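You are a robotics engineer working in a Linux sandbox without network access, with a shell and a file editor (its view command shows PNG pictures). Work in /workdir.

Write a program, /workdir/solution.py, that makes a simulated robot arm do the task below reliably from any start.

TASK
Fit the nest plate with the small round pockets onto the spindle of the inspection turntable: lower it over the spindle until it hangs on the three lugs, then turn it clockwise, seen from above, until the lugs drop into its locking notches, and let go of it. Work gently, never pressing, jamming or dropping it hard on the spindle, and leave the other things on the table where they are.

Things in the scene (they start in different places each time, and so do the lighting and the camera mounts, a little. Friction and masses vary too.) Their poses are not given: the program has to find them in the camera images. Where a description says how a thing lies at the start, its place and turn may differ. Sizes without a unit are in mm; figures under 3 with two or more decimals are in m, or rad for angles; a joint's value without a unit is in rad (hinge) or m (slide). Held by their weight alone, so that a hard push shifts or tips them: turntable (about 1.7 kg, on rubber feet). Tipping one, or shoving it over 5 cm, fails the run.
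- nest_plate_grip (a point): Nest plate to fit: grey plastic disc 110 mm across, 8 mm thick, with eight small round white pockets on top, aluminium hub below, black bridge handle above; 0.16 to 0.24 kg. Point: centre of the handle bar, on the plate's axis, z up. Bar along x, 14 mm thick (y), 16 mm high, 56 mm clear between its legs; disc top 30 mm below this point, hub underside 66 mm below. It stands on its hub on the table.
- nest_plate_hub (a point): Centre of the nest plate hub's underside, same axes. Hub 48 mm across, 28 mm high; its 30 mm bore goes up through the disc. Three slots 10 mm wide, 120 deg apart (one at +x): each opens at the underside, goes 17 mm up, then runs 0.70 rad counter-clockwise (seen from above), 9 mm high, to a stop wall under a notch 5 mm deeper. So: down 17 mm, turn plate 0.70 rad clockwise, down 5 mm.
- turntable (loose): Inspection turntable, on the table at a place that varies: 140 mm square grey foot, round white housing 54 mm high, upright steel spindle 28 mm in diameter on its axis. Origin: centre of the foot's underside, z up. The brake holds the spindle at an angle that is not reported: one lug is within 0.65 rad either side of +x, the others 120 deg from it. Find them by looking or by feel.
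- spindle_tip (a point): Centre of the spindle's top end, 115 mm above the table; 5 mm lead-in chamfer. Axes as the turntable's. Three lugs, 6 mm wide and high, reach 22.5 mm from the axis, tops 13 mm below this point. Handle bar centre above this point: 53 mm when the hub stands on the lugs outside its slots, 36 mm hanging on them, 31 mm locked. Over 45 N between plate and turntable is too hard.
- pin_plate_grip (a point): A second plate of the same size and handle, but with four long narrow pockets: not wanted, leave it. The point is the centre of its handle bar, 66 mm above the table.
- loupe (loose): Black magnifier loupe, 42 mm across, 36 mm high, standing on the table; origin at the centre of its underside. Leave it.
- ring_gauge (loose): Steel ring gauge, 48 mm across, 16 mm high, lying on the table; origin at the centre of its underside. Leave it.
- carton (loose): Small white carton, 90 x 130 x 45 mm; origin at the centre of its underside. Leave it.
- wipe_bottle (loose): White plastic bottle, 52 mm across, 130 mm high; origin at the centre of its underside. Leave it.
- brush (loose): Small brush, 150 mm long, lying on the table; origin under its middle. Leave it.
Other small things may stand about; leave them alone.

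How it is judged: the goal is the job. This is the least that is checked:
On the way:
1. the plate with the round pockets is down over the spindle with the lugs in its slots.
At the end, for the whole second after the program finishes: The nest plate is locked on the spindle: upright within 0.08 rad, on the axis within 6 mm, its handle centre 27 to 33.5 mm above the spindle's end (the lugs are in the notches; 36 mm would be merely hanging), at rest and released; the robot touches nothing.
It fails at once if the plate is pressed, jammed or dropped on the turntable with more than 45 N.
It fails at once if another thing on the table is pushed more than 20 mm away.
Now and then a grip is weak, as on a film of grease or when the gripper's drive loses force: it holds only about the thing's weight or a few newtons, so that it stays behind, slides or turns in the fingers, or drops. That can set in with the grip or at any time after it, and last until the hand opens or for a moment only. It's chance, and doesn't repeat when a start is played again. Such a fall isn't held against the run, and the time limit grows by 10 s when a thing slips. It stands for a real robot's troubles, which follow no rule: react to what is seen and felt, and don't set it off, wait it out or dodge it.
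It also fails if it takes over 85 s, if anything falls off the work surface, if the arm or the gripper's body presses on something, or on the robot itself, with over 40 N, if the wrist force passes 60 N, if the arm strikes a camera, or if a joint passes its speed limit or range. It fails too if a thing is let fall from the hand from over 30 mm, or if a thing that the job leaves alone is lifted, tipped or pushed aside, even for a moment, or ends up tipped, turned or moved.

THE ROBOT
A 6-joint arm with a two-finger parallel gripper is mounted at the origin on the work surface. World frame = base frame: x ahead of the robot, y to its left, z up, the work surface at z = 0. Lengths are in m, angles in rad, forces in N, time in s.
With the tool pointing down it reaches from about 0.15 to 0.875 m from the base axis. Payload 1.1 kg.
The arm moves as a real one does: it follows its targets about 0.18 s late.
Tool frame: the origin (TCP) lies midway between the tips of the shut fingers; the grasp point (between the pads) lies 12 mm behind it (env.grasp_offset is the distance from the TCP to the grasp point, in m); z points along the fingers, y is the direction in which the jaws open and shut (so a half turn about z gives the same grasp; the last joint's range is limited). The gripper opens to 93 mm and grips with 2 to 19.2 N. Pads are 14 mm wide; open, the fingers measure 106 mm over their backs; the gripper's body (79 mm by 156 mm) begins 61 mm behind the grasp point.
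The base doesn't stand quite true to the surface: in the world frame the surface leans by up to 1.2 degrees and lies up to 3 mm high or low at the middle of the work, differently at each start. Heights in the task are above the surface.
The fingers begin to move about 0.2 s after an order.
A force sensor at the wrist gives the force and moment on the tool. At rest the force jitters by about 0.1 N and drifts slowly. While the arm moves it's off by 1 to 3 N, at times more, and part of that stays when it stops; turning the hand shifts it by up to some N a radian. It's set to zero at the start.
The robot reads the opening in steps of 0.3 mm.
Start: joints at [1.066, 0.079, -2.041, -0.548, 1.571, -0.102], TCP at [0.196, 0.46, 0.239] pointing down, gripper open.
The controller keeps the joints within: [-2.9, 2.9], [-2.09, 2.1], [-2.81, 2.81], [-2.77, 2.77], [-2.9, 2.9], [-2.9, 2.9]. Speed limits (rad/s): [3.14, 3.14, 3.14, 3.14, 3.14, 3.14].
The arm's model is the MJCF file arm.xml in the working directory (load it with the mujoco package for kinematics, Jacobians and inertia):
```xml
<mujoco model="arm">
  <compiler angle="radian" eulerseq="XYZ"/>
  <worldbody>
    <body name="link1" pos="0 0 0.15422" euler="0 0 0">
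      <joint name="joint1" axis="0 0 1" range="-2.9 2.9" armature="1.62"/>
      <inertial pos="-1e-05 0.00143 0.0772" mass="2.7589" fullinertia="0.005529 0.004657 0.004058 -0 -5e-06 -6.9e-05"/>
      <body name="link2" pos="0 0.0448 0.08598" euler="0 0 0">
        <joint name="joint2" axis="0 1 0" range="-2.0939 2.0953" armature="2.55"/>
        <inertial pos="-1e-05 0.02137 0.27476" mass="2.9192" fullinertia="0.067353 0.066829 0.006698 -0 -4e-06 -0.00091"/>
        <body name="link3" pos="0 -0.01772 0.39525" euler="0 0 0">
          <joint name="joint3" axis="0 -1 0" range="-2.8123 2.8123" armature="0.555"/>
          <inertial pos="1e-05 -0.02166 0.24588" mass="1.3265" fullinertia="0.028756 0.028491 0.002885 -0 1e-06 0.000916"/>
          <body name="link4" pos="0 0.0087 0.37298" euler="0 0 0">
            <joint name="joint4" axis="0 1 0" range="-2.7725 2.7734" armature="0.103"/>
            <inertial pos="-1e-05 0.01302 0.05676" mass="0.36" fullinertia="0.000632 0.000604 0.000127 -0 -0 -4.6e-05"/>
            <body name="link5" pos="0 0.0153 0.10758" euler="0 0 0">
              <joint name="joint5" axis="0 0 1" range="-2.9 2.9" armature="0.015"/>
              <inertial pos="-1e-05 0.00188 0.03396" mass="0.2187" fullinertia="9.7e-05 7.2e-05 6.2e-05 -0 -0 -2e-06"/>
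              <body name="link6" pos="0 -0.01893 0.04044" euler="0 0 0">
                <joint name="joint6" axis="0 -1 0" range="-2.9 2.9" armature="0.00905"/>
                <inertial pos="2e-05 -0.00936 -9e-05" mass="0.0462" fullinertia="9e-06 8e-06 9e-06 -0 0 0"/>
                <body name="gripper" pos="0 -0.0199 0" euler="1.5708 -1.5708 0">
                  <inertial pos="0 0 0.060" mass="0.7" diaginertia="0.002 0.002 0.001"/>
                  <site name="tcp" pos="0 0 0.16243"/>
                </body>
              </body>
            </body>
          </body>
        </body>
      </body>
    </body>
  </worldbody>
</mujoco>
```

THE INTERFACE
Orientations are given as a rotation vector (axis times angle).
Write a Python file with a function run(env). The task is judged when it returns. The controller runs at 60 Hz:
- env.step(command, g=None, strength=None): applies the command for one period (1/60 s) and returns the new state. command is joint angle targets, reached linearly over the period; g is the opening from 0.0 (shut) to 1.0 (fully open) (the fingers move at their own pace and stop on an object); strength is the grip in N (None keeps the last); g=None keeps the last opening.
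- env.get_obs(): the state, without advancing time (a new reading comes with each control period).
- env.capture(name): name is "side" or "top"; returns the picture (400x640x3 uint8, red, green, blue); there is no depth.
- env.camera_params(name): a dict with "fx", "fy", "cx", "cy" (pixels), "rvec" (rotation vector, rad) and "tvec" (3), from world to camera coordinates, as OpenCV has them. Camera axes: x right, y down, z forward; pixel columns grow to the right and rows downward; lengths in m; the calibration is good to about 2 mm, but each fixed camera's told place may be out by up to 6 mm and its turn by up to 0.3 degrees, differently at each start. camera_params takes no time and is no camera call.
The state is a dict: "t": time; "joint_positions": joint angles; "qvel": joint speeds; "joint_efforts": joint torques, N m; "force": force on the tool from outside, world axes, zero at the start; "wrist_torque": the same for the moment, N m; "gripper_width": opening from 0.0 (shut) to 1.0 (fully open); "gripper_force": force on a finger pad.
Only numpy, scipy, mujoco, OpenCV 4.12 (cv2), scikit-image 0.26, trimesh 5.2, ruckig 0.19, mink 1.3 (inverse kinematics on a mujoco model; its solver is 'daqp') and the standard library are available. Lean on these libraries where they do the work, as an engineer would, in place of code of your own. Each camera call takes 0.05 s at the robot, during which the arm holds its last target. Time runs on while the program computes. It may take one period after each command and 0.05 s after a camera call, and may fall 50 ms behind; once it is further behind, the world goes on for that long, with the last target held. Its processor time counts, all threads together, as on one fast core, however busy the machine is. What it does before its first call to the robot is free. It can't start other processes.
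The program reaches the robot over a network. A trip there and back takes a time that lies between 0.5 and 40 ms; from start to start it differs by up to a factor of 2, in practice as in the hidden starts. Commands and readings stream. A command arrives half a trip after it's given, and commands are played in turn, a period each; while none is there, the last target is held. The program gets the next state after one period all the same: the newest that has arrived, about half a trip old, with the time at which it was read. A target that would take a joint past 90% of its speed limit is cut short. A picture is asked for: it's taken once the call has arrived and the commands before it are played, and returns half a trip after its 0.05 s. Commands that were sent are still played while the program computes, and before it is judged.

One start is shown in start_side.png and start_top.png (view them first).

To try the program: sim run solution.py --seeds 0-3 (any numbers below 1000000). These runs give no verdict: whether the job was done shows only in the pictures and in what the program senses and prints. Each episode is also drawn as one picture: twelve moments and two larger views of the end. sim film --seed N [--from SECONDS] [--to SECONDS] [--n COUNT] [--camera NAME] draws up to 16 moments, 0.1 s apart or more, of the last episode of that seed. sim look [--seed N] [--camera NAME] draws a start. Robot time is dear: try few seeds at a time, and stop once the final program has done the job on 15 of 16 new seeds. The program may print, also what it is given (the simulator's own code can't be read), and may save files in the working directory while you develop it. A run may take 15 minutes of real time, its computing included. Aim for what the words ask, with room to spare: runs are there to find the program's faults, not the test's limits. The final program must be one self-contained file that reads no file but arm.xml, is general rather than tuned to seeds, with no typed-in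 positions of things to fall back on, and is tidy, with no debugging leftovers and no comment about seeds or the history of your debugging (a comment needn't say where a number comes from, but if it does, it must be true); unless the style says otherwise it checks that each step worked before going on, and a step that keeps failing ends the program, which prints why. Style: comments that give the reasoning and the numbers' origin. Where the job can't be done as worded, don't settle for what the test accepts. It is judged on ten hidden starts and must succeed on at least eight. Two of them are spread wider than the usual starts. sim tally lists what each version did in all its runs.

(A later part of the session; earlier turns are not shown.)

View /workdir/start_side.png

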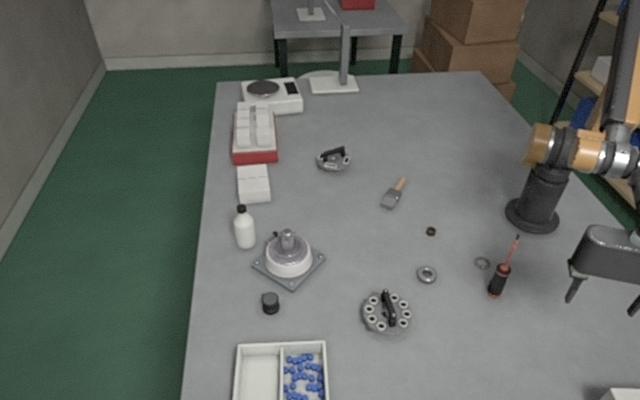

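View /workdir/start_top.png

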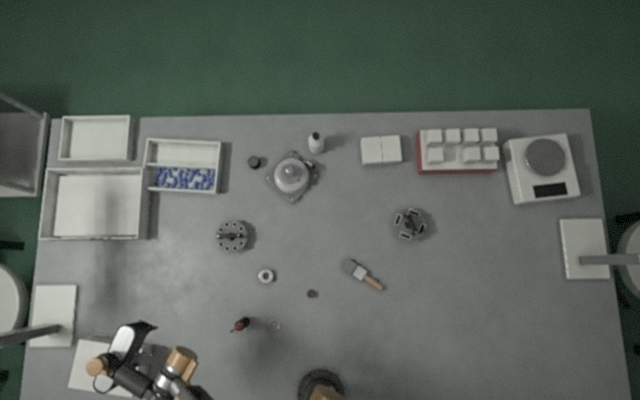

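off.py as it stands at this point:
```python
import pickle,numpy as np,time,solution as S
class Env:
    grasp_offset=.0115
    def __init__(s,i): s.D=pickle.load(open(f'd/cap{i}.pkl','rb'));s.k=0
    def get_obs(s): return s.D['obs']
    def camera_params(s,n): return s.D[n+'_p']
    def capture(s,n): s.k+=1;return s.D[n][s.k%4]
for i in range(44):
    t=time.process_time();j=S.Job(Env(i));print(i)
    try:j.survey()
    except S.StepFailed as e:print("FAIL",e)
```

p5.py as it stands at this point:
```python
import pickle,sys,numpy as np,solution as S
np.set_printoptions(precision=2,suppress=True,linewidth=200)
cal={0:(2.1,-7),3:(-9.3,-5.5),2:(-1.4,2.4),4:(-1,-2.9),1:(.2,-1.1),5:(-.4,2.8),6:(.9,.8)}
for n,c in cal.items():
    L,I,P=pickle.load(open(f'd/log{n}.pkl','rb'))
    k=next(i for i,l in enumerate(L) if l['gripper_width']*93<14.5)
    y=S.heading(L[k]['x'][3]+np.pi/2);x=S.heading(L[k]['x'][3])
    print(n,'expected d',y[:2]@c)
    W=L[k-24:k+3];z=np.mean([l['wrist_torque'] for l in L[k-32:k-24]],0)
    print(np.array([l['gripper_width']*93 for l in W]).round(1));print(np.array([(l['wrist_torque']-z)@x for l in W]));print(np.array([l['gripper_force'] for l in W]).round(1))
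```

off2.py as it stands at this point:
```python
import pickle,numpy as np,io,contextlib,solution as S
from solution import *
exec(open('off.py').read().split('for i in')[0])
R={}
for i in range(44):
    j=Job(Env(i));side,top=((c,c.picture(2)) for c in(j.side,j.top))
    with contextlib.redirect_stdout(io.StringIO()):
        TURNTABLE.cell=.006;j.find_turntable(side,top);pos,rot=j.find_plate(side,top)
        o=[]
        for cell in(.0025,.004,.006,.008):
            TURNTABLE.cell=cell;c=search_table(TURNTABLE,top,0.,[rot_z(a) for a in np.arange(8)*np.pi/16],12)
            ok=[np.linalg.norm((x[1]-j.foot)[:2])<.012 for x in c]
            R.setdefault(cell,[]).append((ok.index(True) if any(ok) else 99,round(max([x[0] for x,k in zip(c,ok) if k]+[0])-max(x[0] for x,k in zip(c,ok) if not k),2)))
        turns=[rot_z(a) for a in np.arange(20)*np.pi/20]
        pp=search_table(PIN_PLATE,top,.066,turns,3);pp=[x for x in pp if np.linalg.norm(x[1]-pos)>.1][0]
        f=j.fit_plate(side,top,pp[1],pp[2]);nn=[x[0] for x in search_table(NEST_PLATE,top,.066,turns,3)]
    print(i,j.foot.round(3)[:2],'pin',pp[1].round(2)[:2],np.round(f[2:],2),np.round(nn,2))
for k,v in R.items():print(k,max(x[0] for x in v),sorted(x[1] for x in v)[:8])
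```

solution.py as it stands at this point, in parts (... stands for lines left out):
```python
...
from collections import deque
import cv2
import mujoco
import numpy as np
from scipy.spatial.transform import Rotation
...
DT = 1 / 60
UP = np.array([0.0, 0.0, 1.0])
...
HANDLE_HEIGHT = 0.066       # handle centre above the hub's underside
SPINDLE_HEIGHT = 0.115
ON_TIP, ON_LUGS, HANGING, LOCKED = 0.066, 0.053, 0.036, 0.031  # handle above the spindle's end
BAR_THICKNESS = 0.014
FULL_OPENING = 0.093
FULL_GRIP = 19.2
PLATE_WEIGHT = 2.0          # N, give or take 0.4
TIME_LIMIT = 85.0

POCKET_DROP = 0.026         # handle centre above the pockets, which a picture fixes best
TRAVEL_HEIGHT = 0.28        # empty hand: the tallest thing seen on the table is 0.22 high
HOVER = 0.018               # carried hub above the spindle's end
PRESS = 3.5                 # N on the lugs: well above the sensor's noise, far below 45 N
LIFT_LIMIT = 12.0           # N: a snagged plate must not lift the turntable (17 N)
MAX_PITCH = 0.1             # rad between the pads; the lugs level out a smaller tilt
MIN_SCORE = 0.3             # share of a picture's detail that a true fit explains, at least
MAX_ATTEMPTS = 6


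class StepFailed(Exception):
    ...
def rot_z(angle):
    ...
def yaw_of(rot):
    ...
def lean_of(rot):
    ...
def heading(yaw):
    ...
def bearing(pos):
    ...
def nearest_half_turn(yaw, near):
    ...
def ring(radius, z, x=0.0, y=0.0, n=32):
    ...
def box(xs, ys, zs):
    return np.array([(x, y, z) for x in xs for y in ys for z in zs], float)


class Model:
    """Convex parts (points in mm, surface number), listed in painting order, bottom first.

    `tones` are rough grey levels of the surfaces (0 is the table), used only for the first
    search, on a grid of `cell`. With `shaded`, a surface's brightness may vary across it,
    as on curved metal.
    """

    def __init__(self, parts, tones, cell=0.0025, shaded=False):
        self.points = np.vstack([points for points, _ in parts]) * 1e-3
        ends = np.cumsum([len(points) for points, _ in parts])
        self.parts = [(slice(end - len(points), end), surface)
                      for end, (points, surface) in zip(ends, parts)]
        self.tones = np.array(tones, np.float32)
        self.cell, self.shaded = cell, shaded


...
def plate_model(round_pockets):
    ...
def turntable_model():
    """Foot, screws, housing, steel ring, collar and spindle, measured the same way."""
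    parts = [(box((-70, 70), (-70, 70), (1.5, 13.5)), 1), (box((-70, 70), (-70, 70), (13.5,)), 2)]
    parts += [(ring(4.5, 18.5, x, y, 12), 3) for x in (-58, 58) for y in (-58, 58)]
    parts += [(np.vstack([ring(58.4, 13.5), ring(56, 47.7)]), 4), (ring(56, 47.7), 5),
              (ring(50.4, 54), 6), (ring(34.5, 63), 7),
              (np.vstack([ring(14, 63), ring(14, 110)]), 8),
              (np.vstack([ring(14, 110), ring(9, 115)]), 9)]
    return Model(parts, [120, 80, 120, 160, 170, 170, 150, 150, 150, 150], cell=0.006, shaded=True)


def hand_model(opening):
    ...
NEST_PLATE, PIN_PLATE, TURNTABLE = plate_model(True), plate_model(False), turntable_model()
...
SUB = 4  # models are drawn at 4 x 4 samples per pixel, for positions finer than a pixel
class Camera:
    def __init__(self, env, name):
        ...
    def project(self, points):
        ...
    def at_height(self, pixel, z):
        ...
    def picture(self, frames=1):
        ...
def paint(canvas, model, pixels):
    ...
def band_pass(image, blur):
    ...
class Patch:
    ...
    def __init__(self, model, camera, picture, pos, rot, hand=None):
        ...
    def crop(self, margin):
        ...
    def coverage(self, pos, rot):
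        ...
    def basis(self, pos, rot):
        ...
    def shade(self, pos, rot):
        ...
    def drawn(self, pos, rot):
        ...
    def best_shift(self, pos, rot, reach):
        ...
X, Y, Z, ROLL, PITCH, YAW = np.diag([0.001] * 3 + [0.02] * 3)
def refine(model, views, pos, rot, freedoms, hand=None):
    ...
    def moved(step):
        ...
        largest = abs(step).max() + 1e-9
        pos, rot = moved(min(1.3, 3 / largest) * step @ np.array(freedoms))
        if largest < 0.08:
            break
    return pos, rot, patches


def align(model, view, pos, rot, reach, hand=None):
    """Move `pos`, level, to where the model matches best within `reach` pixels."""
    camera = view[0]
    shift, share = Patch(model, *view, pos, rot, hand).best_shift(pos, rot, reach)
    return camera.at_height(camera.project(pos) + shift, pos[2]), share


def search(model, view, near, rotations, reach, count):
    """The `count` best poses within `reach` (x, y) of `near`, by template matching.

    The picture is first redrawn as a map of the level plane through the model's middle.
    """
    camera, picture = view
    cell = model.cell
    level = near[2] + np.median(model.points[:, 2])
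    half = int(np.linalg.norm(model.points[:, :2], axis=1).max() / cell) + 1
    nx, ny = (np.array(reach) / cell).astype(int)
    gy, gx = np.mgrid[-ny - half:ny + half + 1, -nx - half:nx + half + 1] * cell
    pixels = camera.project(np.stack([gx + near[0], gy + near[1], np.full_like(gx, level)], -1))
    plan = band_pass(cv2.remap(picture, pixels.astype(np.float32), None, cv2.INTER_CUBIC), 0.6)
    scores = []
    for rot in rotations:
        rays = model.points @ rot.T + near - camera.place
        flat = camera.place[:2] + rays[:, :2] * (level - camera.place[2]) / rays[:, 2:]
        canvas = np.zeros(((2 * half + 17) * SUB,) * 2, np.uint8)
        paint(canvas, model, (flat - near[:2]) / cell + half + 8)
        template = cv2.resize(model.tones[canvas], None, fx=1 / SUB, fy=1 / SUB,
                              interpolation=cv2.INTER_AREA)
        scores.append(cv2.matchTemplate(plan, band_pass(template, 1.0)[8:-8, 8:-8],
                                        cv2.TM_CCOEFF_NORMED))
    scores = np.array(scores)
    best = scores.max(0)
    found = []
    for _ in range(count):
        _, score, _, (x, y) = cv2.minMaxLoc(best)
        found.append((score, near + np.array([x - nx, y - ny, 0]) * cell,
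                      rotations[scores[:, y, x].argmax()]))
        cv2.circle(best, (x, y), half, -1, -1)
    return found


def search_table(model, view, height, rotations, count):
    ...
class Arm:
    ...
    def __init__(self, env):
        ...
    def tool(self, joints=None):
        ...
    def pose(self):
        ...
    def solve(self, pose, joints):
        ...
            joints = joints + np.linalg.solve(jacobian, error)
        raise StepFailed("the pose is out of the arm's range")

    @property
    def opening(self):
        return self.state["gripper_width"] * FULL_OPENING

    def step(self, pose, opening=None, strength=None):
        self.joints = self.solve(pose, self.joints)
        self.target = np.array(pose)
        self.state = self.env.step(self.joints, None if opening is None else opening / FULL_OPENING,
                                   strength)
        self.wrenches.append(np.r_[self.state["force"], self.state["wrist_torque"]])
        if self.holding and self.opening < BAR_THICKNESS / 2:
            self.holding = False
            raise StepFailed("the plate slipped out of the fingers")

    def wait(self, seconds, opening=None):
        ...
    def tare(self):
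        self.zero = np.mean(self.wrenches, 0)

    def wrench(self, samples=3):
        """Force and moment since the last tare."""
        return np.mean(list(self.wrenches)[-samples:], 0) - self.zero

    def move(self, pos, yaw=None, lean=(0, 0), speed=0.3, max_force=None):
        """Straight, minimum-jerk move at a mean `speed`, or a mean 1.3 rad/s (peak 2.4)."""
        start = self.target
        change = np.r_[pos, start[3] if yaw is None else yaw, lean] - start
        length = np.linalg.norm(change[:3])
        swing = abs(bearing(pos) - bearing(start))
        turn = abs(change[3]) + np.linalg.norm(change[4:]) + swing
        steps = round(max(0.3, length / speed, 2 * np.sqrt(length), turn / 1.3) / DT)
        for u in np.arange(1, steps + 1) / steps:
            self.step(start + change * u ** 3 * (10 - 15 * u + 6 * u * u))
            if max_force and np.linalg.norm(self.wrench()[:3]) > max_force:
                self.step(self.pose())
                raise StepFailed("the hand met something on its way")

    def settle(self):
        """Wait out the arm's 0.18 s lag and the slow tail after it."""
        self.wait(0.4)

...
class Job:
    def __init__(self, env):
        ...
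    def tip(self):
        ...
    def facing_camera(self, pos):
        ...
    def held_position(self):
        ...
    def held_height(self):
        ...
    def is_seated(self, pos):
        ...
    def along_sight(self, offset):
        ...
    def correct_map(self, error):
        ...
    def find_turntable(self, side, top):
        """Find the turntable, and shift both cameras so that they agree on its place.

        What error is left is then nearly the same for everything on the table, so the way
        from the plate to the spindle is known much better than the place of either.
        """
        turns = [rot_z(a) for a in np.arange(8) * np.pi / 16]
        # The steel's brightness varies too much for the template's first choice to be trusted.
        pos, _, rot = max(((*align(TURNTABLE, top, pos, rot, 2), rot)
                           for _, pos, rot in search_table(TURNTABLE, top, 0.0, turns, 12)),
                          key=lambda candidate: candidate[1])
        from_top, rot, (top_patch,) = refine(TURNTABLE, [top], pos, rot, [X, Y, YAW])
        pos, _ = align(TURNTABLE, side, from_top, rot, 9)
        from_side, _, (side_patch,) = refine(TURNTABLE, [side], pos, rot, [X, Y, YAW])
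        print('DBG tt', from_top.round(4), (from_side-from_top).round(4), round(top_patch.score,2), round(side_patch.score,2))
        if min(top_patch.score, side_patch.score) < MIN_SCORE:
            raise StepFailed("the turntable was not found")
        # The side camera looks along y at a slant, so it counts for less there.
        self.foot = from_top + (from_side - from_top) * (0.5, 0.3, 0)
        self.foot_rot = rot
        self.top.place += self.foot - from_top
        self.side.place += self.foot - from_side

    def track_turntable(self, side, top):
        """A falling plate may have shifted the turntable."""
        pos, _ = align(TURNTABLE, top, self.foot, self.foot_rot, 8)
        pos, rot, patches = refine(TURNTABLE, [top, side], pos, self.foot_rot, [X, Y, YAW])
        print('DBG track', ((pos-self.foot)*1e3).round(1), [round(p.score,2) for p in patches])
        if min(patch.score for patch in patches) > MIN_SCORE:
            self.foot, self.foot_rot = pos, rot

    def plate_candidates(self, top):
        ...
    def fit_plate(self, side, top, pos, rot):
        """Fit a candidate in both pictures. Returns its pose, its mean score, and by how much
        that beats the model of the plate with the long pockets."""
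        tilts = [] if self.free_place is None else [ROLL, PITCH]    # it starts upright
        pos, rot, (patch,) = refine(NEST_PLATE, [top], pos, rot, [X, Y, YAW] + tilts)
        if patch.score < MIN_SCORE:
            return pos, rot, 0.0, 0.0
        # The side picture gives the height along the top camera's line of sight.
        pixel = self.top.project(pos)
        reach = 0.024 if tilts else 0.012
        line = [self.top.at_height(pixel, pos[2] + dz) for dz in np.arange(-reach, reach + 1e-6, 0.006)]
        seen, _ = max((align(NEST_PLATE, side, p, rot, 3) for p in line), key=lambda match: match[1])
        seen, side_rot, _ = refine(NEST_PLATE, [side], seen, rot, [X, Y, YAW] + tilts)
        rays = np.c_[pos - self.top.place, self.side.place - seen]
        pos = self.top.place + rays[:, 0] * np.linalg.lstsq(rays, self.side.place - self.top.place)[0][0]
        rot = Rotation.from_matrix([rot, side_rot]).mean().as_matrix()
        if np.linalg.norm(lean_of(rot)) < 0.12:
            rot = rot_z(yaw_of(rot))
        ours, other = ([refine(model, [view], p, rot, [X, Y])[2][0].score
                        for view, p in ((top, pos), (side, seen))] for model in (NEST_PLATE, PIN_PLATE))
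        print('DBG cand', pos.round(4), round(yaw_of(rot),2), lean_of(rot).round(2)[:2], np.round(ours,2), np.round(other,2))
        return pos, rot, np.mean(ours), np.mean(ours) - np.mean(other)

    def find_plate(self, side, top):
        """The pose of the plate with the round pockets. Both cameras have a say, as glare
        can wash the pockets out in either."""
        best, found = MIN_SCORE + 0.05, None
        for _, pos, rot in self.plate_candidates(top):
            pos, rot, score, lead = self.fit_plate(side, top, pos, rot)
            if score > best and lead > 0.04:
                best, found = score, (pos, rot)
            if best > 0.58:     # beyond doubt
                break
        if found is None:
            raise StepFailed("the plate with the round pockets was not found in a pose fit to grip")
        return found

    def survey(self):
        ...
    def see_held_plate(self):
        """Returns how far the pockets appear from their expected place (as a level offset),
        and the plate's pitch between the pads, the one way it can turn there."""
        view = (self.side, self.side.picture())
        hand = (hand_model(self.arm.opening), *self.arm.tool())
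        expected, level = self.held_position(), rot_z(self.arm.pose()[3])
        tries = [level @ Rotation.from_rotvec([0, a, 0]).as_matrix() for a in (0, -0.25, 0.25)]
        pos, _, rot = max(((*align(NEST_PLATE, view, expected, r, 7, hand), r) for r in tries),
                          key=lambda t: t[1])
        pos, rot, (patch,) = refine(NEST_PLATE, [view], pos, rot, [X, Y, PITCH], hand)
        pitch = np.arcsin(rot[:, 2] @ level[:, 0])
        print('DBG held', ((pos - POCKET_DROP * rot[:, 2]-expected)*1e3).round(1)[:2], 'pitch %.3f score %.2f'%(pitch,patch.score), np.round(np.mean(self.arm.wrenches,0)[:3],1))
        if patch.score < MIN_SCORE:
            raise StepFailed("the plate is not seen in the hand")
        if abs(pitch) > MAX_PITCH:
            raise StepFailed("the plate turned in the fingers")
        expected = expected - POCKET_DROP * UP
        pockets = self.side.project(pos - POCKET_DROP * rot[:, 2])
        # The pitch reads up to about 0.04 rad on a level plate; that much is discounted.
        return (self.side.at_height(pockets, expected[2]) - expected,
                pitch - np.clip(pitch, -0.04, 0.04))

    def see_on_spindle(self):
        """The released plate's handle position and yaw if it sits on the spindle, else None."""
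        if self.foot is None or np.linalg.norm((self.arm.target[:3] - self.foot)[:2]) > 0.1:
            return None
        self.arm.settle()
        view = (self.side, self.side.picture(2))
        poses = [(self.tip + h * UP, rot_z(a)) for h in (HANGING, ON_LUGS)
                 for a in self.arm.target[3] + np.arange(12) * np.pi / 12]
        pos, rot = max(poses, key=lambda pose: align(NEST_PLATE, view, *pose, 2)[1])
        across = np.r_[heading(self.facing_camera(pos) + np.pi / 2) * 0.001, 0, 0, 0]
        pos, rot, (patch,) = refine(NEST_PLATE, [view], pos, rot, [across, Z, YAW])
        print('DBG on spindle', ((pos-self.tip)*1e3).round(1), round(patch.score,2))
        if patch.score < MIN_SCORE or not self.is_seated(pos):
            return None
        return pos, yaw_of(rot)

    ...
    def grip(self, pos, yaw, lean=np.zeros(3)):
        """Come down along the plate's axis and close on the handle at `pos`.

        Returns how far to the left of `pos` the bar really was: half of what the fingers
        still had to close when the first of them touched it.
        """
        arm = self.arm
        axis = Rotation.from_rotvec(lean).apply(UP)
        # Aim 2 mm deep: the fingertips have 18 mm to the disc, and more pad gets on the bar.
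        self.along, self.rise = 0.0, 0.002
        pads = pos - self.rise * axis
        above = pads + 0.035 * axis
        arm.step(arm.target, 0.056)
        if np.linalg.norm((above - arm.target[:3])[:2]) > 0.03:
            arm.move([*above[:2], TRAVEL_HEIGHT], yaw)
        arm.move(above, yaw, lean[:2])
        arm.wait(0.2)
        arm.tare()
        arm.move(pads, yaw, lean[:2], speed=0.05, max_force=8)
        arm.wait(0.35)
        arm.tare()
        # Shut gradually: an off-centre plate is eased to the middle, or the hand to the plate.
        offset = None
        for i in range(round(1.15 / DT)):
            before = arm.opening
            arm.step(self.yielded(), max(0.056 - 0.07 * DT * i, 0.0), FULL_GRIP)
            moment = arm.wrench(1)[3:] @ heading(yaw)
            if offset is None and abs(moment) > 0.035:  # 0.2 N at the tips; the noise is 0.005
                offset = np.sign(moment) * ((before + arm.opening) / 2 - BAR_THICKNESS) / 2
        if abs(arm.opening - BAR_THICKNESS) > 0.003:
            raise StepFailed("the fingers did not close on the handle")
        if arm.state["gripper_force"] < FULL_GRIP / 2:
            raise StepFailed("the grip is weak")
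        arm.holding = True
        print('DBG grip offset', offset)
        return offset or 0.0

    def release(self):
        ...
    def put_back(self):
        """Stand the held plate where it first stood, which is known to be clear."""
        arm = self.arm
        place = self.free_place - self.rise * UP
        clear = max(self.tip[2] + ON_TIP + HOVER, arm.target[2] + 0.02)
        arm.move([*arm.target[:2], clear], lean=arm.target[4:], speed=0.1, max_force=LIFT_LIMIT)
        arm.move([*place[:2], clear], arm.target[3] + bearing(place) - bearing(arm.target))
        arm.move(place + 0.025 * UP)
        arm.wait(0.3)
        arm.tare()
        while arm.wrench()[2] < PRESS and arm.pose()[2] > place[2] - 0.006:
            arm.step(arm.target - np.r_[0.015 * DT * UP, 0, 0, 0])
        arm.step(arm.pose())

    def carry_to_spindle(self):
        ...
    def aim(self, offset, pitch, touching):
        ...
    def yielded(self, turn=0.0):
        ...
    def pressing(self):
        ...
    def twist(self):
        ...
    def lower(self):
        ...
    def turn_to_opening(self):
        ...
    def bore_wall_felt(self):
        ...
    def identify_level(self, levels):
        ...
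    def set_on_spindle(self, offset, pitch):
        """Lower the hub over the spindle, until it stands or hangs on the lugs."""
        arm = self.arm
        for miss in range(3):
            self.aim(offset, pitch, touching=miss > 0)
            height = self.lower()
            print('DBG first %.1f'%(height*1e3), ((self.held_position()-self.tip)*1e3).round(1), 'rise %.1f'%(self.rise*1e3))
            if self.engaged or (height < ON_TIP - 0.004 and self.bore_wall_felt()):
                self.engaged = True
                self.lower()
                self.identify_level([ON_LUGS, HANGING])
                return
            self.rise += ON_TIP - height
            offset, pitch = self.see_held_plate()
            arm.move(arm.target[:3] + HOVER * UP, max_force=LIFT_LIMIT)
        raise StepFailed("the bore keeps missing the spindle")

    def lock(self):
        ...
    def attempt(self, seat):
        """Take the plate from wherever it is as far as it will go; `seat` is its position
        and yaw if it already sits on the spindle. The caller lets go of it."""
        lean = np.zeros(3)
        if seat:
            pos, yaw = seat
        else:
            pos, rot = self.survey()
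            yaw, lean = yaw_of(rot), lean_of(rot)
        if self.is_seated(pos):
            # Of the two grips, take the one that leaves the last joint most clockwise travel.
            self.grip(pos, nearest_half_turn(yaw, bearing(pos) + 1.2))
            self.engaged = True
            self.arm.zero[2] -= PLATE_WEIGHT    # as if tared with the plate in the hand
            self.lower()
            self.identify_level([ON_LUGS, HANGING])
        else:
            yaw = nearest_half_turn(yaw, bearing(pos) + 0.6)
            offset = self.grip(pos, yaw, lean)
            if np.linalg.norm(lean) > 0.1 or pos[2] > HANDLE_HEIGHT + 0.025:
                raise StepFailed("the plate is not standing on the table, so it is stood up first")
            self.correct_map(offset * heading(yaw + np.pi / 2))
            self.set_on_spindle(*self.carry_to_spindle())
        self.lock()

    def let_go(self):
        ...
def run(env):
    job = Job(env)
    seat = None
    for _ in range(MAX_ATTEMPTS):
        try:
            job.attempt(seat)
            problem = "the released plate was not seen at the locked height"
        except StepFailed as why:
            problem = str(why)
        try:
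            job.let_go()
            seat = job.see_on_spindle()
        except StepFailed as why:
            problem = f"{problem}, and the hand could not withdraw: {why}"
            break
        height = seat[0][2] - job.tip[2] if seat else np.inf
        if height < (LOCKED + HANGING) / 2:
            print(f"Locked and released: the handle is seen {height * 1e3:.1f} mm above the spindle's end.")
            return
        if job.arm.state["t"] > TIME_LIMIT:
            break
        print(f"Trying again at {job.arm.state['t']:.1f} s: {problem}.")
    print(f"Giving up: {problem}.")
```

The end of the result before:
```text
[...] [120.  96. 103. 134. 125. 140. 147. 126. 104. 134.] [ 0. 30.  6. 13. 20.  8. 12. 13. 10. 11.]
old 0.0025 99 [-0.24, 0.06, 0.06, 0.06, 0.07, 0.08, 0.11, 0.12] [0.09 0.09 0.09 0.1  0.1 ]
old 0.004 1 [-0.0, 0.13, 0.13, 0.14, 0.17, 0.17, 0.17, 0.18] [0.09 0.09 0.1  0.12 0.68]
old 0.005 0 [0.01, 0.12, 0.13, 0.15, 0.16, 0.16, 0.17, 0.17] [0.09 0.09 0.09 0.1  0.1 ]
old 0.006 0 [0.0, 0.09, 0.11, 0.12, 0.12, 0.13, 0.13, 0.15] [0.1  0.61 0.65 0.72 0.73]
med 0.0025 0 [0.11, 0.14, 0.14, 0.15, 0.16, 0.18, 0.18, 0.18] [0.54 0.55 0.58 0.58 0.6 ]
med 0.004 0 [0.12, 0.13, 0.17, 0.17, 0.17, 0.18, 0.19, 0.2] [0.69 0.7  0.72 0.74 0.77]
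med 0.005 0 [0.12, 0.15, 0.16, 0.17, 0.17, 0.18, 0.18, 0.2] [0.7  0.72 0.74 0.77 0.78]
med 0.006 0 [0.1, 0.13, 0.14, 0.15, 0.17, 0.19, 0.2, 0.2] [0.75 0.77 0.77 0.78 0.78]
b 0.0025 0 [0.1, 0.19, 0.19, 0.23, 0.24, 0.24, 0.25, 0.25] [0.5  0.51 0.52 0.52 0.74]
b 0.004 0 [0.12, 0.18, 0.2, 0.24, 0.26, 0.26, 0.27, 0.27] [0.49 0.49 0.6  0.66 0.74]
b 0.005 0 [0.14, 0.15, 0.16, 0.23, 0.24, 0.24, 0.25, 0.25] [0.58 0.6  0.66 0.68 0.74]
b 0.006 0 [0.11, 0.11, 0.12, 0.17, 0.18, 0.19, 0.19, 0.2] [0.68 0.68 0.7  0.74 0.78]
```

```bash
cd /workdir; python - <<'E'
s=open('solution.py').read()
def cut(a,b,new):
    global s
    i=s.index(a);j=s.index(b,i) if b else len(s);s=s[:i]+new+s[j:]
def rep(a,b):
    global s
    assert s.count(a)==1,a;s=s.replace(a,b)
rep('''search, on a grid of `cell`. With `shaded`, a surface's brightness may vary across it,
    as on curved metal.''','''search. With `shaded`, a surface's brightness may vary across it, as on curved metal.''')
rep("cell=0.0025, shaded=False","shaded=False");rep("self.cell, self.shaded = cell, shaded","self.shaded = shaded");rep("cell = model.cell","cell = 0.0025")
rep("[120, 80, 120, 160, 170, 170, 150, 150, 150, 150], cell=0.006,","[120, 85, 115, 140, 140, 160, 160, 155, 140, 160],")
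cut("        # The steel's brightness varies","        from_top, rot, (top_patch,)",'''        # Its brightness varies too much for the template's first choice or yaw to be trusted.
        places = [pos for _, pos, _ in search_table(TURNTABLE, top, 0.0, turns, 4)]
        pos, rot = best_aligned(TURNTABLE, top, [(p, r) for p in places for r in turns], 2)
''')
rep('''def align(model, view, pos, rot, reach, hand=None):
    """Move `pos`, level, to where the model matches best within `reach` pixels."""
    camera = view[0]
    shift, share = Patch(model, *view, pos, rot, hand).best_shift(pos, rot, reach)
    return camera.at_height(camera.project(pos) + shift, pos[2]), share
''','''def best_aligned(model, view, poses, reach, hand=None):
    """The best of `poses`, each of which may move level by up to `reach` pixels to match."""
    camera = view[0]
    matches = [(*Patch(model, *view, pos, rot, hand).best_shift(pos, rot, reach), pos, rot)
               for pos, rot in poses]
    shift, _, pos, rot = max(matches, key=lambda match: match[1])
    return camera.at_height(camera.project(pos) + shift, pos[2]), rot
''')
rep("align(TURNTABLE, side, from_top, rot, 9)","best_aligned(TURNTABLE, side, [(from_top, rot)], 10)")
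rep("align(TURNTABLE, top, self.foot, self.foot_rot, 8)","best_aligned(TURNTABLE, top, [(self.foot, self.foot_rot)], 8)")
rep("max((align(NEST_PLATE, side, p, rot, 3) for p in line), key=lambda match: match[1])","best_aligned(NEST_PLATE, side, [(p, rot) for p in line], 3)")
cut("        pos, _, rot = max(((*align(NEST_PLATE, view, expected","        pos, rot, (patch,) = refine(NEST_PLATE, [view], pos, rot, [X, Y, PITCH]","        pos, rot = best_aligned(NEST_PLATE, view, [(expected, r) for r in tries], 7, hand)\n")
cut("        poses = [(self.tip + h * UP","        across = np.r_",'''        poses = [(self.tip + HANGING * UP, rot_z(a))
                 for a in self.arm.target[3] + np.arange(20) * np.pi / 20]
        pos, rot = best_aligned(NEST_PLATE, view, poses, 7)
        pos = self.tip + self.along_sight(pos - self.tip)
''')
rep("if score > best and lead > 0.04:\n                best, found = score, (pos, rot)\n            if best > 0.58:     # beyond doubt\n                break",
    "if score > best and lead > 0:\n                best, found = score, (pos, rot)\n                if score > 0.55 and lead > 0.1:     # beyond doubt\n                    break")
# motion timing
cut("    def move(","        for u in np.arange(1, steps + 1)",'''    def move(self, pos, yaw=None, lean=(0, 0), speed=0.3, max_force=None):
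        """Straight, minimum-jerk move at a mean `speed`, slower if a joint calls for it."""
        start = self.target
        change = np.r_[pos, start[3] if yaw is None else yaw, lean] - start
        length = np.linalg.norm(change[:3])
        # Solving the path beforehand also refuses it, if need be, before the arm has moved.
        path = [self.joints]
        for u in np.linspace(0.1, 1, 10):
            path.append(self.solve(start + u * change, path[-1]))
        turn = 10 * abs(np.diff(path, axis=0)).max()
        # The peak is 1.875 times the mean: 1.25 rad/s peaks at 3/4 of the joints' limit.
        steps = round(max(0.3, length / speed, 2 * np.sqrt(length), turn / 1.25) / DT)
''')
rep('''    def step(self, pose''','''    @property
    def grip_is_weak(self):
        return self.state["gripper_force"] < 0.7 * FULL_GRIP

    def step(self, pose''')
rep('''if arm.state["gripper_force"] < FULL_GRIP / 2:''','''if arm.grip_is_weak:''')
rep('''        arm.move(above, yaw, lean[:2])
''','''        # Near the turntable a misjudged height would end on the spindle, so go slowly there.
        near = np.linalg.norm((pos - self.foot)[:2]) < 0.13
        arm.move(above, yaw, lean[:2], speed=0.05 if near else 0.3, max_force=LIFT_LIMIT)
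''')
rep('''            if self.engaged or (height < ON_TIP - 0.004 and self.bore_wall_felt()):
''','''            low_enough = height < ON_TIP - 0.004
            inside = self.engaged or (low_enough and not arm.grip_is_weak and self.bore_wall_felt())
            if low_enough and arm.grip_is_weak:
                self.engaged = True     # the lugs carry it, and a weak grip cannot lift it off
                raise StepFailed("the grip went weak")
            if inside:
''')
rep('''        The caller lets go''' if False else '''            problem = "the released plate was not seen at the locked height"
''','''            felt_locked += 1
            problem = "the released plate was seen above the locked height"
''')
rep('''            problem = str(why)
        try:''','''            felt_locked, problem = 0, str(why)
        try:''')
rep("    seat = None\n    for _","    seat, felt_locked = None, 0\n    for _")
rep('''        if job.arm.state["t"] > TIME_LIMIT:''','''        if felt_locked > (1 if seat else 0):
            # Feel decides if the picture shows nothing, or if a second grip has felt the same.
            print("Locked and released, going by feel: the picture does not confirm it.")
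            return
        if job.arm.state["t"] > TIME_LIMIT:''')
s=s.replace("LIFT_LIMIT","SNAG_FORCE")
open('solution.py','w').write(s)
E
cat > p9.py <<'E'
import pickle,glob,numpy as np,solution as S,io,contextlib
rng=np.random.default_rng(0)
for n in range(len(glob.glob('d/log*'))):
    L,I,P=pickle.load(open(f'd/log{n}.pkl','rb'));last=-1
    for c,k,im in I:
        if k and k!=last and L[k-1]['tag'] in('see_on_spindle','run'):
            last=k
            class E:
                grasp_offset=.0115
                def get_obs(s):return L[k-1]
                def camera_params(s,n):return P[n]
                def capture(s,n):return im
            o=[]
            for r in range(4):
                j=S.Job(E());j.arm.settle=lambda:0
                with contextlib.redirect_stdout(io.StringIO()):
                    j.find_turntable((j.side,I[0][2].mean(2).astype('f')),(j.top,I[2][2].mean(2).astype('f')))
                j.foot[:2]+=rng.uniform(-.002,.002,2)*(r>0)
                b=io.StringIO()
                with contextlib.redirect_stdout(b): x=j.see_on_spindle()
                o.append(('ok ' if x else 'NO ')+b.getvalue()[15:-1])
            print(n,round(L[k-1]['t']),' | '.join(o))
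E
export OMP_NUM_THREADS=1; sed -i 's/TURNTABLE.cell=.006;//; /o=\[\]/,/R.setdefault/d' off2.py; python off2.py; python p9.py
```

```text
0 [ 0.634 -0.06 ] pin [0.56 0.35] [0. 0.] [0.59 0.3  0.29]
1 [0.513 0.099] pin [ 0.52 -0.29] [ 0.52 -0.18] [0.62 0.37 0.32]
2 [ 0.612 -0.111] pin [ 0.42 -0.3 ] [0. 0.] [0.6  0.32 0.3 ]
3 [ 0.517 -0.084] pin [0.53 0.3 ] [ 0.32 -0.33] [0.64 0.34 0.33]
4 [ 0.611 -0.044] pin [ 0.56 -0.28] [0. 0.] [0.44 0.27 0.25]
5 [0.673 0.139] pin [0.52 0.27] [0. 0.] [0.52 0.31 0.28]
6 [0.623 0.046] pin [ 0.49 -0.36] [ 0.42 -0.2 ] [0.55 0.34 0.3 ]
7 [ 0.511 -0.049] pin [0.52 0.29] [0. 0.] [0.5  0.35 0.32]
8 [ 0.567 -0.023] pin [ 0.54 -0.3 ] [0. 0.] [0.67 0.31 0.29]
0 23 ok [ 1.6 -0.5 29.5] 0.55 | ok [ 2.8 -0.8 28.3] 0.55 | ok [ 1.  -0.3 31.8] 0.56 | ok [ 1.5 -0.4 30.4] 0.56
1 22 ok [ 0.8 -0.1 32.5] 0.68 | ok [-0.6  0.1 31. ] 0.68 | ok [-0.8  0.1 31.1] 0.69 | ok [-0.2  0.  31.5] 0.68
2 23 ok [-1.9  0.2 33.4] 0.52 | ok [-1.3  0.1 33. ] 0.52 | ok [-0.4  0.  31.6] 0.52 | ok [-2.7  0.2 32.9] 0.52
3 24 ok [ 0.2 -0.1 32.2] 0.71 | ok [-1.1  0.2 33.7] 0.7 | ok [-0.3  0.1 32.7] 0.71 | ok [-0.4  0.1 31.8] 0.71
4 40 ok [ 1.7 -0.2 32.6] 0.65 | ok [ 1.6 -0.2 31.9] 0.65 | ok [ 2.  -0.2 34.3] 0.65 | ok [ 0.  -0.  32.3] 0.65
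4 49 ok [ 0.9 -0.1 27.3] 0.64 | ok [ 0.4 -0.  26.5] 0.64 | ok [ 1.5 -0.2 29. ] 0.64 | ok [ 2.  -0.2 27.7] 0.64
Traceback (most recent call last):
  File "/workdir/off2.py", line 8, in <module>
    j.find_turntable(side,top);pos,rot=j.find_plate(side,top)
    ~~~~~~~~~~~~~~~~^^^^^^^^^^
  File "/workdir/solution.py", line 510, in find_turntable
    raise StepFailed("the turntable was not found")
solution.StepFailed: the turntable was not found
Traceback (most recent call last):
  File "/workdir/p9.py", line 17, in <module>
    j.find_turntable((j.side,I[0][2].mean(2).astype('f')),(j.top,I[2][2].mean(2).astype('f')))
    ~~~~~~~~~~~~~~~~^^^^^^^^^^^^^^^^^^^^^^^^^^^^^^^^^^^^^^^^^^^^^^^^^^^^^^^^^^^^^^^^^^^^^^^^^^
  File "/workdir/solution.py", line 510, in find_turntable
    raise StepFailed("the turntable was not found")
solution.StepFailed: the turntable was not found
```

```bash
cd /workdir; cat > off4.py <<'E'
import pickle,numpy as np,solution as S
from solution import *
exec(open('off.py').read().split('for i in')[0])
for i in (9,):
    j=Job(Env(i));side,top=((c,c.picture(2)) for c in(j.side,j.top))
    turns=[rot_z(a) for a in np.arange(8)*np.pi/16]
    for sc,p,r in search_table(TURNTABLE,top,0.,turns,4):
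        print(round(sc,2),p,[round(Patch(TURNTABLE,*top,p,r).best_shift(p,r,2)[1],2) for r in turns])
    try:j.find_turntable(side,top)
    except StepFailed:pass
    p=np.array([.4597,.0099,0])
    for r in turns:print(Patch(TURNTABLE,*side,p,r).best_shift(p,r,10),yaw_of(refine(TURNTABLE,[top],p,r,[X,Y,YAW])[1]))
E
OMP_NUM_THREADS=1 python off4.py
```

```text
0.6 [0.46 0.01 0.  ] [np.float64(0.65), np.float64(0.62), np.float64(0.61), np.float64(0.57), np.float64(0.62), np.float64(0.62), np.float64(0.64), np.float64(0.65)]
0.26 [ 0.7775 -0.24    0.    ] [np.float64(0.34), np.float64(0.26), np.float64(0.25), np.float64(0.27), np.float64(0.26), np.float64(0.23), np.float64(0.24), np.float64(0.41)]
0.23 [ 0.7725 -0.5675  0.    ] [np.float64(0.27), np.float64(0.26), np.float64(0.26), np.float64(0.27), np.float64(0.27), np.float64(0.27), np.float64(0.27), np.float64(0.28)]
0.23 [0.2625 0.5275 0.    ] [np.float64(0.45), np.float64(0.45), np.float64(0.4), np.float64(0.38), np.float64(0.32), np.float64(0.33), np.float64(0.36), np.float64(0.37)]
DBG tt [0.4598 0.0103 0.    ] [-0.0021 -0.0001  0.    ] 0.64 0.23
(array([1, 0]), np.float64(0.2464424358750839)) -0.0013894747950745736
(array([1, 0]), np.float64(0.2339911809438426)) 0.2932558324964909
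(array([1, 1]), np.float64(0.3891998888085404)) 0.462095566321558
(array([-2,  1]), np.float64(0.27493071331119406)) 0.4677369415218882
(array([0, 3]), np.float64(0.2167418316422584)) 0.7843648177879231
(array([1, 0]), np.float64(0.23406924731509327)) 0.9618076121999667
(array([1, 0]), np.float64(0.2505516406768635)) 1.1159864893943037
(array([1, 0]), np.float64(0.24007825770495927)) 1.3761444955463973
```

```bash
cd /workdir; python - <<'E'
s=open('solution.py').read()
def cut(a,b,new):
    global s
    i=s.index(a);j=s.index(b,i) if b else len(s);s=s[:i]+new+s[j:]
cut("        turns = [rot_z(a) for a in np.arange(8) * np.pi / 16]","        from_top, rot, (top_patch,)",'''        def merit(pose):
            return (Patch(TURNTABLE, *top, *pose).best_shift(*pose, 1)[1]
                    + Patch(TURNTABLE, *side, *pose).best_shift(*pose, 10)[1])

        # Either camera alone can lose the grey foot against the table, so both choose its yaw.
        turns = [rot_z(a) for a in np.arange(14) * np.pi / 28]
        places = [pos for _, pos, _ in search_table(TURNTABLE, top, 0.0, turns[::2], 2)]
        pos, rot = max(((pos, rot) for pos in places for rot in turns), key=merit)
''')
open('solution.py','w').write(s)
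E
export OMP_NUM_THREADS=1; python off.py | sed 's/np.float64//g;s/array//g' | awk '/^[0-9]+$/{printf "\n"}{printf "%s | ",$0}' | sed 's/DBG//g' | cut -c1-200 > d/a & python off2.py > d/b & python p9.py; wait; cat d/a; awk '{printf "%s;", $0}' d/b | grep -o 'pin [^;]*' | sed 's/pin \[[^]]*\]//' | sort | uniq | tail -25
```

```text
0 23 ok [ 1.7 -0.5 29.5] 0.55 | ok [ 2.9 -0.8 28.3] 0.55 | ok [ 1.1 -0.3 31.8] 0.56 | ok [ 1.5 -0.4 30.4] 0.56
1 22 ok [ 0.9 -0.1 32.6] 0.68 | ok [-0.5  0.1 31.1] 0.69 | ok [-0.6  0.1 31.2] 0.68 | ok [-0.1  0.  31.6] 0.68
2 23 ok [-2.5  0.2 32.7] 0.52 | ok [-1.7  0.1 33.7] 0.52 | ok [-0.5  0.  32.7] 0.52 | ok [-3.1  0.2 33.3] 0.51
3 24 ok [ 0.2 -0.  32.9] 0.71 | ok [-1.3  0.3 34.6] 0.7 | ok [-0.4  0.1 33.4] 0.7 | ok [-0.6  0.1 32.6] 0.71
4 40 ok [ 1.8 -0.2 34.3] 0.65 | ok [ 1.6 -0.2 33.2] 0.64 | ok [ 2.  -0.2 35.8] 0.64 | ok [-0.   0.  33.7] 0.64
4 49 ok [ 0.8 -0.1 29. ] 0.64 | ok [ 0.4 -0.  28.2] 0.65 | ok [ 1.4 -0.2 30.6] 0.64 | ok [ 1.9 -0.2 29.3] 0.64
5 25 ok [ 0.7 -0.2 32.6] 0.62 | ok [-0.5  0.2 32.3] 0.61 | ok [-1.   0.3 31.8] 0.62 | ok [ 1.  -0.3 31.3] 0.62
6 26 ok [-0.1  0.  33.3] 0.53 | ok [ 0.6 -0.1 32.2] 0.54 | ok [ 0.  -0.  32.6] 0.54 | ok [ 1.5 -0.2 33.5] 0.54
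6 34 ok [-0.4  0.1 32.8] 0.53 | ok [ 1.  -0.2 33.7] 0.53 | ok [-0.1  0.  31.9] 0.54 | ok [-0.7  0.1 33.9] 0.52
7 22 ok [-0.   0.  32.4] 0.62 | ok [-0.1  0.  32.4] 0.62 | ok [-0.2  0.  34.4] 0.63 | ok [-1.8  0.3 32.3] 0.63
8 21 ok [ 2.5 -0.4 29.2] 0.53 | ok [ 2.5 -0.4 30.1] 0.54 | ok [ 2.9 -0.5 29.9] 0.53 | ok [ 1.9 -0.3 30.7] 0.53
9 25 ok [ 2.2 -0.2 29.4] 0.62 | ok [ 0.8 -0.1 31.6] 0.62 | ok [ 4.3 -0.5 30.8] 0.63 | ok [ 0.6 -0.1 31.5] 0.63
10 25 ok [ 0.8 -0.2 31.2] 0.55 | ok [-0.4  0.1 32.4] 0.54 | ok [ 0.6 -0.2 30.4] 0.55 | ok [ 0.1 -0.  32.7] 0.54
11 10 NO [ 0.6 -0.2 22.2] 0.23 | NO [ 1.2 -0.3 23.8] 0.23 | NO [ 2.9 -0.7 22.8] 0.23 | NO [-7.4  1.7 61.9] 0.19
11 55 ok [ 1.5 -0.3 31.5] 0.56 | ok [ 0.5 -0.1 31.8] 0.56 | ok [-0.6  0.1 29.7] 0.56 | ok [-0.3  0.1 29.7] 0.56
12 51 ok [-0.5  0.1 55.4] 0.75 | ok [-2.2  0.6 56.1] 0.75 | ok [ 0.1 -0.  54.6] 0.76 | ok [-2.2  0.6 55. ] 0.76
12 67 ok [-1.1  0.3 31.5] 0.57 | ok [-1.3  0.4 31.5] 0.57 | ok [-2.2  0.6 31.9] 0.57 | ok [-0.3  0.1 30.9] 0.57
13 45 ok [-0.6  0.1 32.5] 0.71 | ok [-2.4  0.5 32.6] 0.71 | ok [-0.7  0.2 32.7] 0.71 | ok [-2.3  0.5 31.5] 0.71
14 69 ok [-0.2  0.  30.8] 0.47 | ok [ 1.7 -0.2 31.7] 0.47 | ok [ 0.2 -0.  31.9] 0.47 | ok [ 1.7 -0.2 30.2] 0.48
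14 78 NO [ 9.3 -0.8 30.2] 0.49 | NO [10.3 -0.9 30.8] 0.49 | ok [ 7.5 -0.6 29.1] 0.49 | ok [ 7.7 -0.7 28.8] 0.49
14 88 NO [18.8 -1.6 30.3] 0.5 | NO [18.9 -1.6 31.9] 0.5 | NO [17.6 -1.5 29.8] 0.5 | NO [19.8 -1.7 31.4] 0.5
16 65 ok [-0.4  0.  30.3] 0.62 | ok [ 0.5 -0.1 32.4] 0.62 | ok [ 0.2 -0.  29.3] 0.62 | ok [-1.6  0.2 32.1] 0.62
17 27 ok [-0.3  0.1 31.9] 0.63 | ok [-1.8  0.3 33. ] 0.62 | ok [-1.9  0.4 30.7] 0.63 | ok [ 1.2 -0.2 32.3] 0.63
18 9 NO [13.  -4.2 58.5] 0.04 | NO [10.4 -3.4 58.5] 0.04 | NO [10.9 -3.6 58.9] 0.04 | NO [10.2 -3.4 55.1] 0.05
18 47 ok [ 0.7 -0.2 31. ] 0.57 | ok [-1.   0.3 31.8] 0.57 | ok [ 2.7 -0.9 31.4] 0.57 | ok [-1.   0.3 31.9] 0.57

0 |  tt [ 0.6369 -0.0603  0.    ] [-0.0054  0.0016  0.    ] 0.71 0.6 |  cand [ 0.4791 -0.2409  0.0633] 1.06 [0. 0.] [0.71 0.54] [0.19 0.42] | 
1 |  tt [0.5115 0.1009 0.    ] [ 0.0041 -0.0092  0.    ] 0.67 0.69 |  cand [0.4119 0.3964 0.0671] 0.69 [0. 0.] [0.72 0.73] [0.31 0.14] | 
2 |  tt [ 0.6123 -0.1121  0.    ] [-0.0007  0.0045 -0.    ] 0.74 0.69 |  cand [0.5261 0.2891 0.0649] 1.61 [0. 0.] [0.62 0.75] [0.28 0.1 ] | 
3 |  tt [ 0.5147 -0.0867  0.    ] [0.0042 0.0107 0.    ] 0.68 0.6 |  cand [ 0.5215 -0.369   0.0595] 2.87 [0. 0.] [0.72 0.79] [0.26 0.64] | 
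4 |  tt [ 0.6088 -0.0439  0.    ] [0.0036 0.0015 0.    ] 0.74 0.66 |  cand [0.4051 0.3754 0.0744] -0.02 [0. 0.] [0.66 0.76] [0.54 0.22] | 
5 |  tt [0.6696 0.1377 0.    ] [0.0064 0.0042 0.    ] 0.62 0.5 |  cand [ 0.499  -0.392   0.0659] 0.84 [0. 0.] [0.66 0.52] [0.3  0.46] | 
6 |  tt [0.6242 0.0428 0.    ] [-0.0028  0.0107  0.    ] 0.63 0.54 |  cand [0.5409 0.3014 0.0686] 1.25 [0. 0.] [0.62 0.67] [0.33 0.17] | 
7 |  tt [ 0.5125 -0.0472  0.    ] [-0.0039 -0.0053  0.    ] 0.58 0.69 |  cand [ 0.441  -0.2749  0.0664] 1.82 [0. 0.] [0.65 0.61] [0.26 0.52] | 
8 |  tt [ 0.5655 -0.0236  0.    ] [0.0035 0.0019 0.    ] 0.66 0.59 |  cand [0.5027 0.4043 0.0717] 0.34 [0. 0.] [0.72 0.81] [0.35 0.06] | 
9 |  tt [0.4599 0.0101 0.    ] [-0.001   0.0025  0.    ] 0.63 0.51 |  cand [ 0.5721 -0.2373  0.0625] 0.46 [0. 0.] [0.72 0.5 ] [0.33 0.42] | 
10 |  tt [0.5755 0.0716 0.    ] [-0.0009  0.0055  0.    ] 0.66 0.6 |  cand [ 0.5245 -0.3561  0.0584] 0.11 [0. 0.] [0.67 0.55] [0.33 0.51] | 
11 |  tt [ 0.4495 -0.0984  0.    ] [0.0129 0.0012 0.    ] 0.64 0.59 |  cand [ 0.5501 -0.2676  0.0656] 1.81 [0. 0.] [0.54 0.61] [0.16 0.57] | 
12 |  tt [ 0.5401 -0.0589  0.    ] [0.0019 0.0044 0.    ] 0.62 0.59 |  cand [ 0.5395 -0.4057  0.0689] 1.07 [0. 0.] [0.64 0.59] [0.41 0.51] | 
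13 |  tt [0.5154 0.1054 0.    ] [ 0.003  -0.0077  0.    ] 0.76 0.65 |  cand [0.4496 0.3695 0.0662] 2.66 [0. 0.] [0.57 0.72] [0.48 0.24] | 
14 |  tt [ 0.4537 -0.0848  0.    ] [0.0016 0.0071 0.    ] 0.61 0.65 |  cand [0.5129 0.3721 0.0701] 0.93 [0. 0.] [0.72 0.7 ] [0.28 0.11] | 
15 |  tt [0.6099 0.0799 0.    ] [ 0.0048 -0.0045  0.    ] 0.66 0.58 |  cand [0.5426 0.2706 0.0641] 1.22 [0. 0.] [0.67 0.76] [0.32 0.19] | 
16 |  tt [0.4784 0.1245 0.    ] [ 0.0033 -0.0108  0.    ] 0.7 0.51 |  cand [ 0.6172 -0.2724  0.0798] 2.84 [0. 0.] [0.7  0.74] [0.37 0.63] | 
17 |  tt [ 0.4591 -0.0784  0.    ] [-0.0012  0.0046  0.    ] 0.62 0.68 |  cand [0.5399 0.3539 0.0681] 0.33 [0. 0.] [0.68 0.77] [0.31 0.17] | 
18 |  tt [ 0.4589 -0.1056  0.    ] [-0.0067  0.0054  0.    ] 0.59 0.63 |  cand [ 0.5429 -0.4379  0.071 ] 1.26 [0. 0.] [0.66 0.57] [0.51 0.48] | 
19 |  tt [ 0.5175 -0.0392  0.    ] [-0.0014  0.0005  0.    ] 0.76 0.56 |  cand [ 0.5858 -0.2513  0.07  ] 1.51 [0. 0.] [0.69 0.55] [0.45 0.4 ] | 
20 |  tt [0.6453 0.0846 0.    ] [-0.0107  0.0042  0.    ] 0.66 0.62 |  cand [0.4543 0.2522 0.0665] 0.12 [0. 0.] [0.81 0.75] [0.44 0.26] | 
21 |  tt [0.5882 0.1503 0.    ] [-0.0027  0.001   0.    ] 0.73 0.65 |  cand [ 0.4713 -0.3986  0.0525] 1.08 [0. 0.] [0.58 0.59] [0.43 0.54] | 
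22 |  tt [ 0.5674 -0.0606  0.    ] [0.0125 0.004  0.    ] 0.67 0.66 |  cand [ 0.4411 -0.3887  0.0641] 1.8 [0. 0.] [0.61 0.62] [0.23 0.59] | 
23 |  tt [ 0.6011 -0.1049  0.    ] [0.0014 0.002  0.    ] 0.76 0.51 |  cand [ 0.5938 -0.3516  0.0612] 2.03 [0. 0.] [0.57 0.58] [0.26 0.55] | 
24 |  tt [0.4677 0.0054 0.    ] [ 0.0043 -0.0115  0.    ] 0.66 0.61 |  cand [ 0.4043 -0.3892  0.0576] 0.76 [0. 0.] [0.72 0.62] [0.22 0.62] | 
25 |  tt [ 0.6004 -0.0866  0.    ] [ 0.0063  0.0015 -0.    ] 0.63 0.62 |  cand [0.388  0.2562 0.0605] 0.94 [0. 0.] [0.78 0.77] [0.31 0.67] | 
26 |  tt [0.5094 0.0388 0.    ] [-0.0002 -0.0023  0.    ] 0.68 0.65 |  cand [ 0.5872 -0.4061  0.0695] 0.86 [0. 0.] [0.79 0.67] [0.42 0.66] | 
27 |  tt [0.5108 0.0297 0.    ] [-0.0024 -0.0018  0.    ] 0.7 0.56 |  cand [ 0.5591 -0.318   0.0656] 1.15 [0. 0.] [0.71 0.57] [0.35 0.5 ] | 
28 |  tt [0.6841 0.11   0.    ] [ 0.0065 -0.0169  0.    ] 0.75 0.7 |  cand [0.5663 0.3242 0.0662] 1.25 [0. 0.] [0.72 0.89] [0.65 0.2 ] | 
29 |  tt [ 0.4812 -0.0588  0.    ] [0.0009 0.0004 0.    ] 0.68 0.57 |  cand [0.3973 0.3949 0.0695] 2.66 [0. 0.] [0.75 0.83] [0.31 0.19] | 
30 |  tt [0.6735 0.1146 0.    ] [-0.0002  0.0051  0.    ] 0.67 0.6 |  cand [0.4199 0.402  0.0701] 1.54 [0. 0.] [0.66 0.8 ] [0.28 0.09] | 
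31 |  tt [ 0.6204 -0.0051  0.    ] [ 0.0019 -0.005  -0.    ] 0.66 0.72 |  cand [0.545  0.3929 0.0611] 1.19 [0. 0.] [0.69 0.78] [0.24 0.15] | 
32 |  tt [0.4954 0.1156 0.    ] [-0.0032  0.0088  0.    ] 0.72 0.65 |  cand [ 0.3977 -0.2696  0.0654] 1.17 [0. 0.] [0.61 0.62] [0.26 0.49] | 
33 |  tt [0.6261 0.0807 0.    ] [-0.008  -0.0047  0.    ] 0.62 0.52 |  cand [0.4738 0.4156 0.0695] 1.35 [0. 0.] [0.8  0.84] [0.69 0.2 ] | 
34 |  tt [ 0.6132 -0.0397  0.    ] [-0.0011  0.0053 -0.    ] 0.75 0.61 |  cand [ 0.5348 -0.3007  0.0683] 0.77 [0. 0.] [0.82 0.68] [0.34 0.59] | 
35 |  tt [ 0.5893 -0.0227  0.    ] [0.0078 0.0032 0.    ] 0.74 0.7 |  cand [0.4653 0.3035 0.0627] 0.23 [0. 0.] [0.58 0.76] [0.36 0.22] | 
36 |  tt [0.5071 0.0739 0.    ] [ 0.0091 -0.      0.    ] 0.61 0.67 |  cand [ 0.4155 -0.3998  0.0736] 2.78 [0. 0.] [0.78 0.84] [0.58 0.81] | 
37 |  tt [0.6079 0.1223 0.    ] [-0.0015  0.003   0.    ] 0.74 0.57 |  cand [0.4636 0.1805 0.069 ] 1.12 [0. 0.] [0.7  0.74] [0.17 0.24] | 
38 |  tt [0.4844 0.0745 0.    ] [ 0.0066 -0.0043  0.    ] 0.66 0.69 |  cand [0.3849 0.3736 0.0628] 2.56 [0. 0.] [0.76 0.71] [0.27 0.34] | 
39 |  tt [0.5    0.1342 0.    ] [ 0.0025 -0.0064  0.    ] 0.72 0.67 |  cand [0.3637 0.3399 0.0653] 0.3 [0. 0.] [0.69 0.77] [0.2  0.25] | 
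40 |  tt [0.6347 0.055  0.    ] [ 0.0001  0.0027 -0.    ] 0.72 0.6 |  cand [0.3634 0.2765 0.0631] 2.21 [0. 0.] [0.59 0.74] [0.34 0.2 ] | 
41 |  tt [0.6735 0.0604 0.    ] [ 0.0004 -0.0055  0.    ] 0.75 0.59 |  cand [ 0.5388 -0.3518  0.0642] 1.73 [0. 0.] [0.68 0.55] [0.37 0.47] | 
42 |  tt [ 0.6169 -0.0556  0.    ] [-0.0118 -0.0061  0.    ] 0.69 0.6 |  cand [0.6173 0.1727 0.0692] 2.71 [0. 0.] [0.72 0.71] [0.29 0.36] | 
43 |  tt [ 0.6607 -0.0873  0.    ] [-0.0097 -0.0001 -0.    ] 0.64 0.64 |  cand [ 0.5706 -0.2813  0.0666] 2.17 [0. 0.] [0.57 0.58] [0.2  0.55] | 
 [ 0.54 -0.16] [0.61 0.32 0.32]
 [ 0.56 -0.08] [0.68 0.35 0.32]
 [ 0.59 -0.04] [0.64 0.35 0.32]
 [0. 0.] [0.3  0.24 0.24]
 [0. 0.] [0.34 0.24 0.24]
 [0. 0.] [0.4  0.29 0.25]
 [0. 0.] [0.43 0.35 0.33]
 [0. 0.] [0.44 0.27 0.25]
 [0. 0.] [0.45 0.35 0.33]
 [0. 0.] [0.46 0.31 0.3 ]
 [0. 0.] [0.47 0.37 0.31]
 [0. 0.] [0.48 0.32 0.25]
 [0. 0.] [0.5  0.27 0.26]
 [0. 0.] [0.5  0.31 0.29]
 [0. 0.] [0.57 0.33 0.32]
 [0. 0.] [0.59 0.27 0.27]
 [0. 0.] [0.59 0.36 0.3 ]
 [0. 0.] [0.6  0.3  0.29]
 [0. 0.] [0.6  0.32 0.3 ]
 [0. 0.] [0.61 0.32 0.31]
 [0. 0.] [0.62 0.27 0.26]
 [0. 0.] [0.62 0.33 0.31]
 [0. 0.] [0.63 0.29 0.26]
 [0. 0.] [0.63 0.31 0.3 ]
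 [0. 0.] [0.68 0.31 0.29]
```

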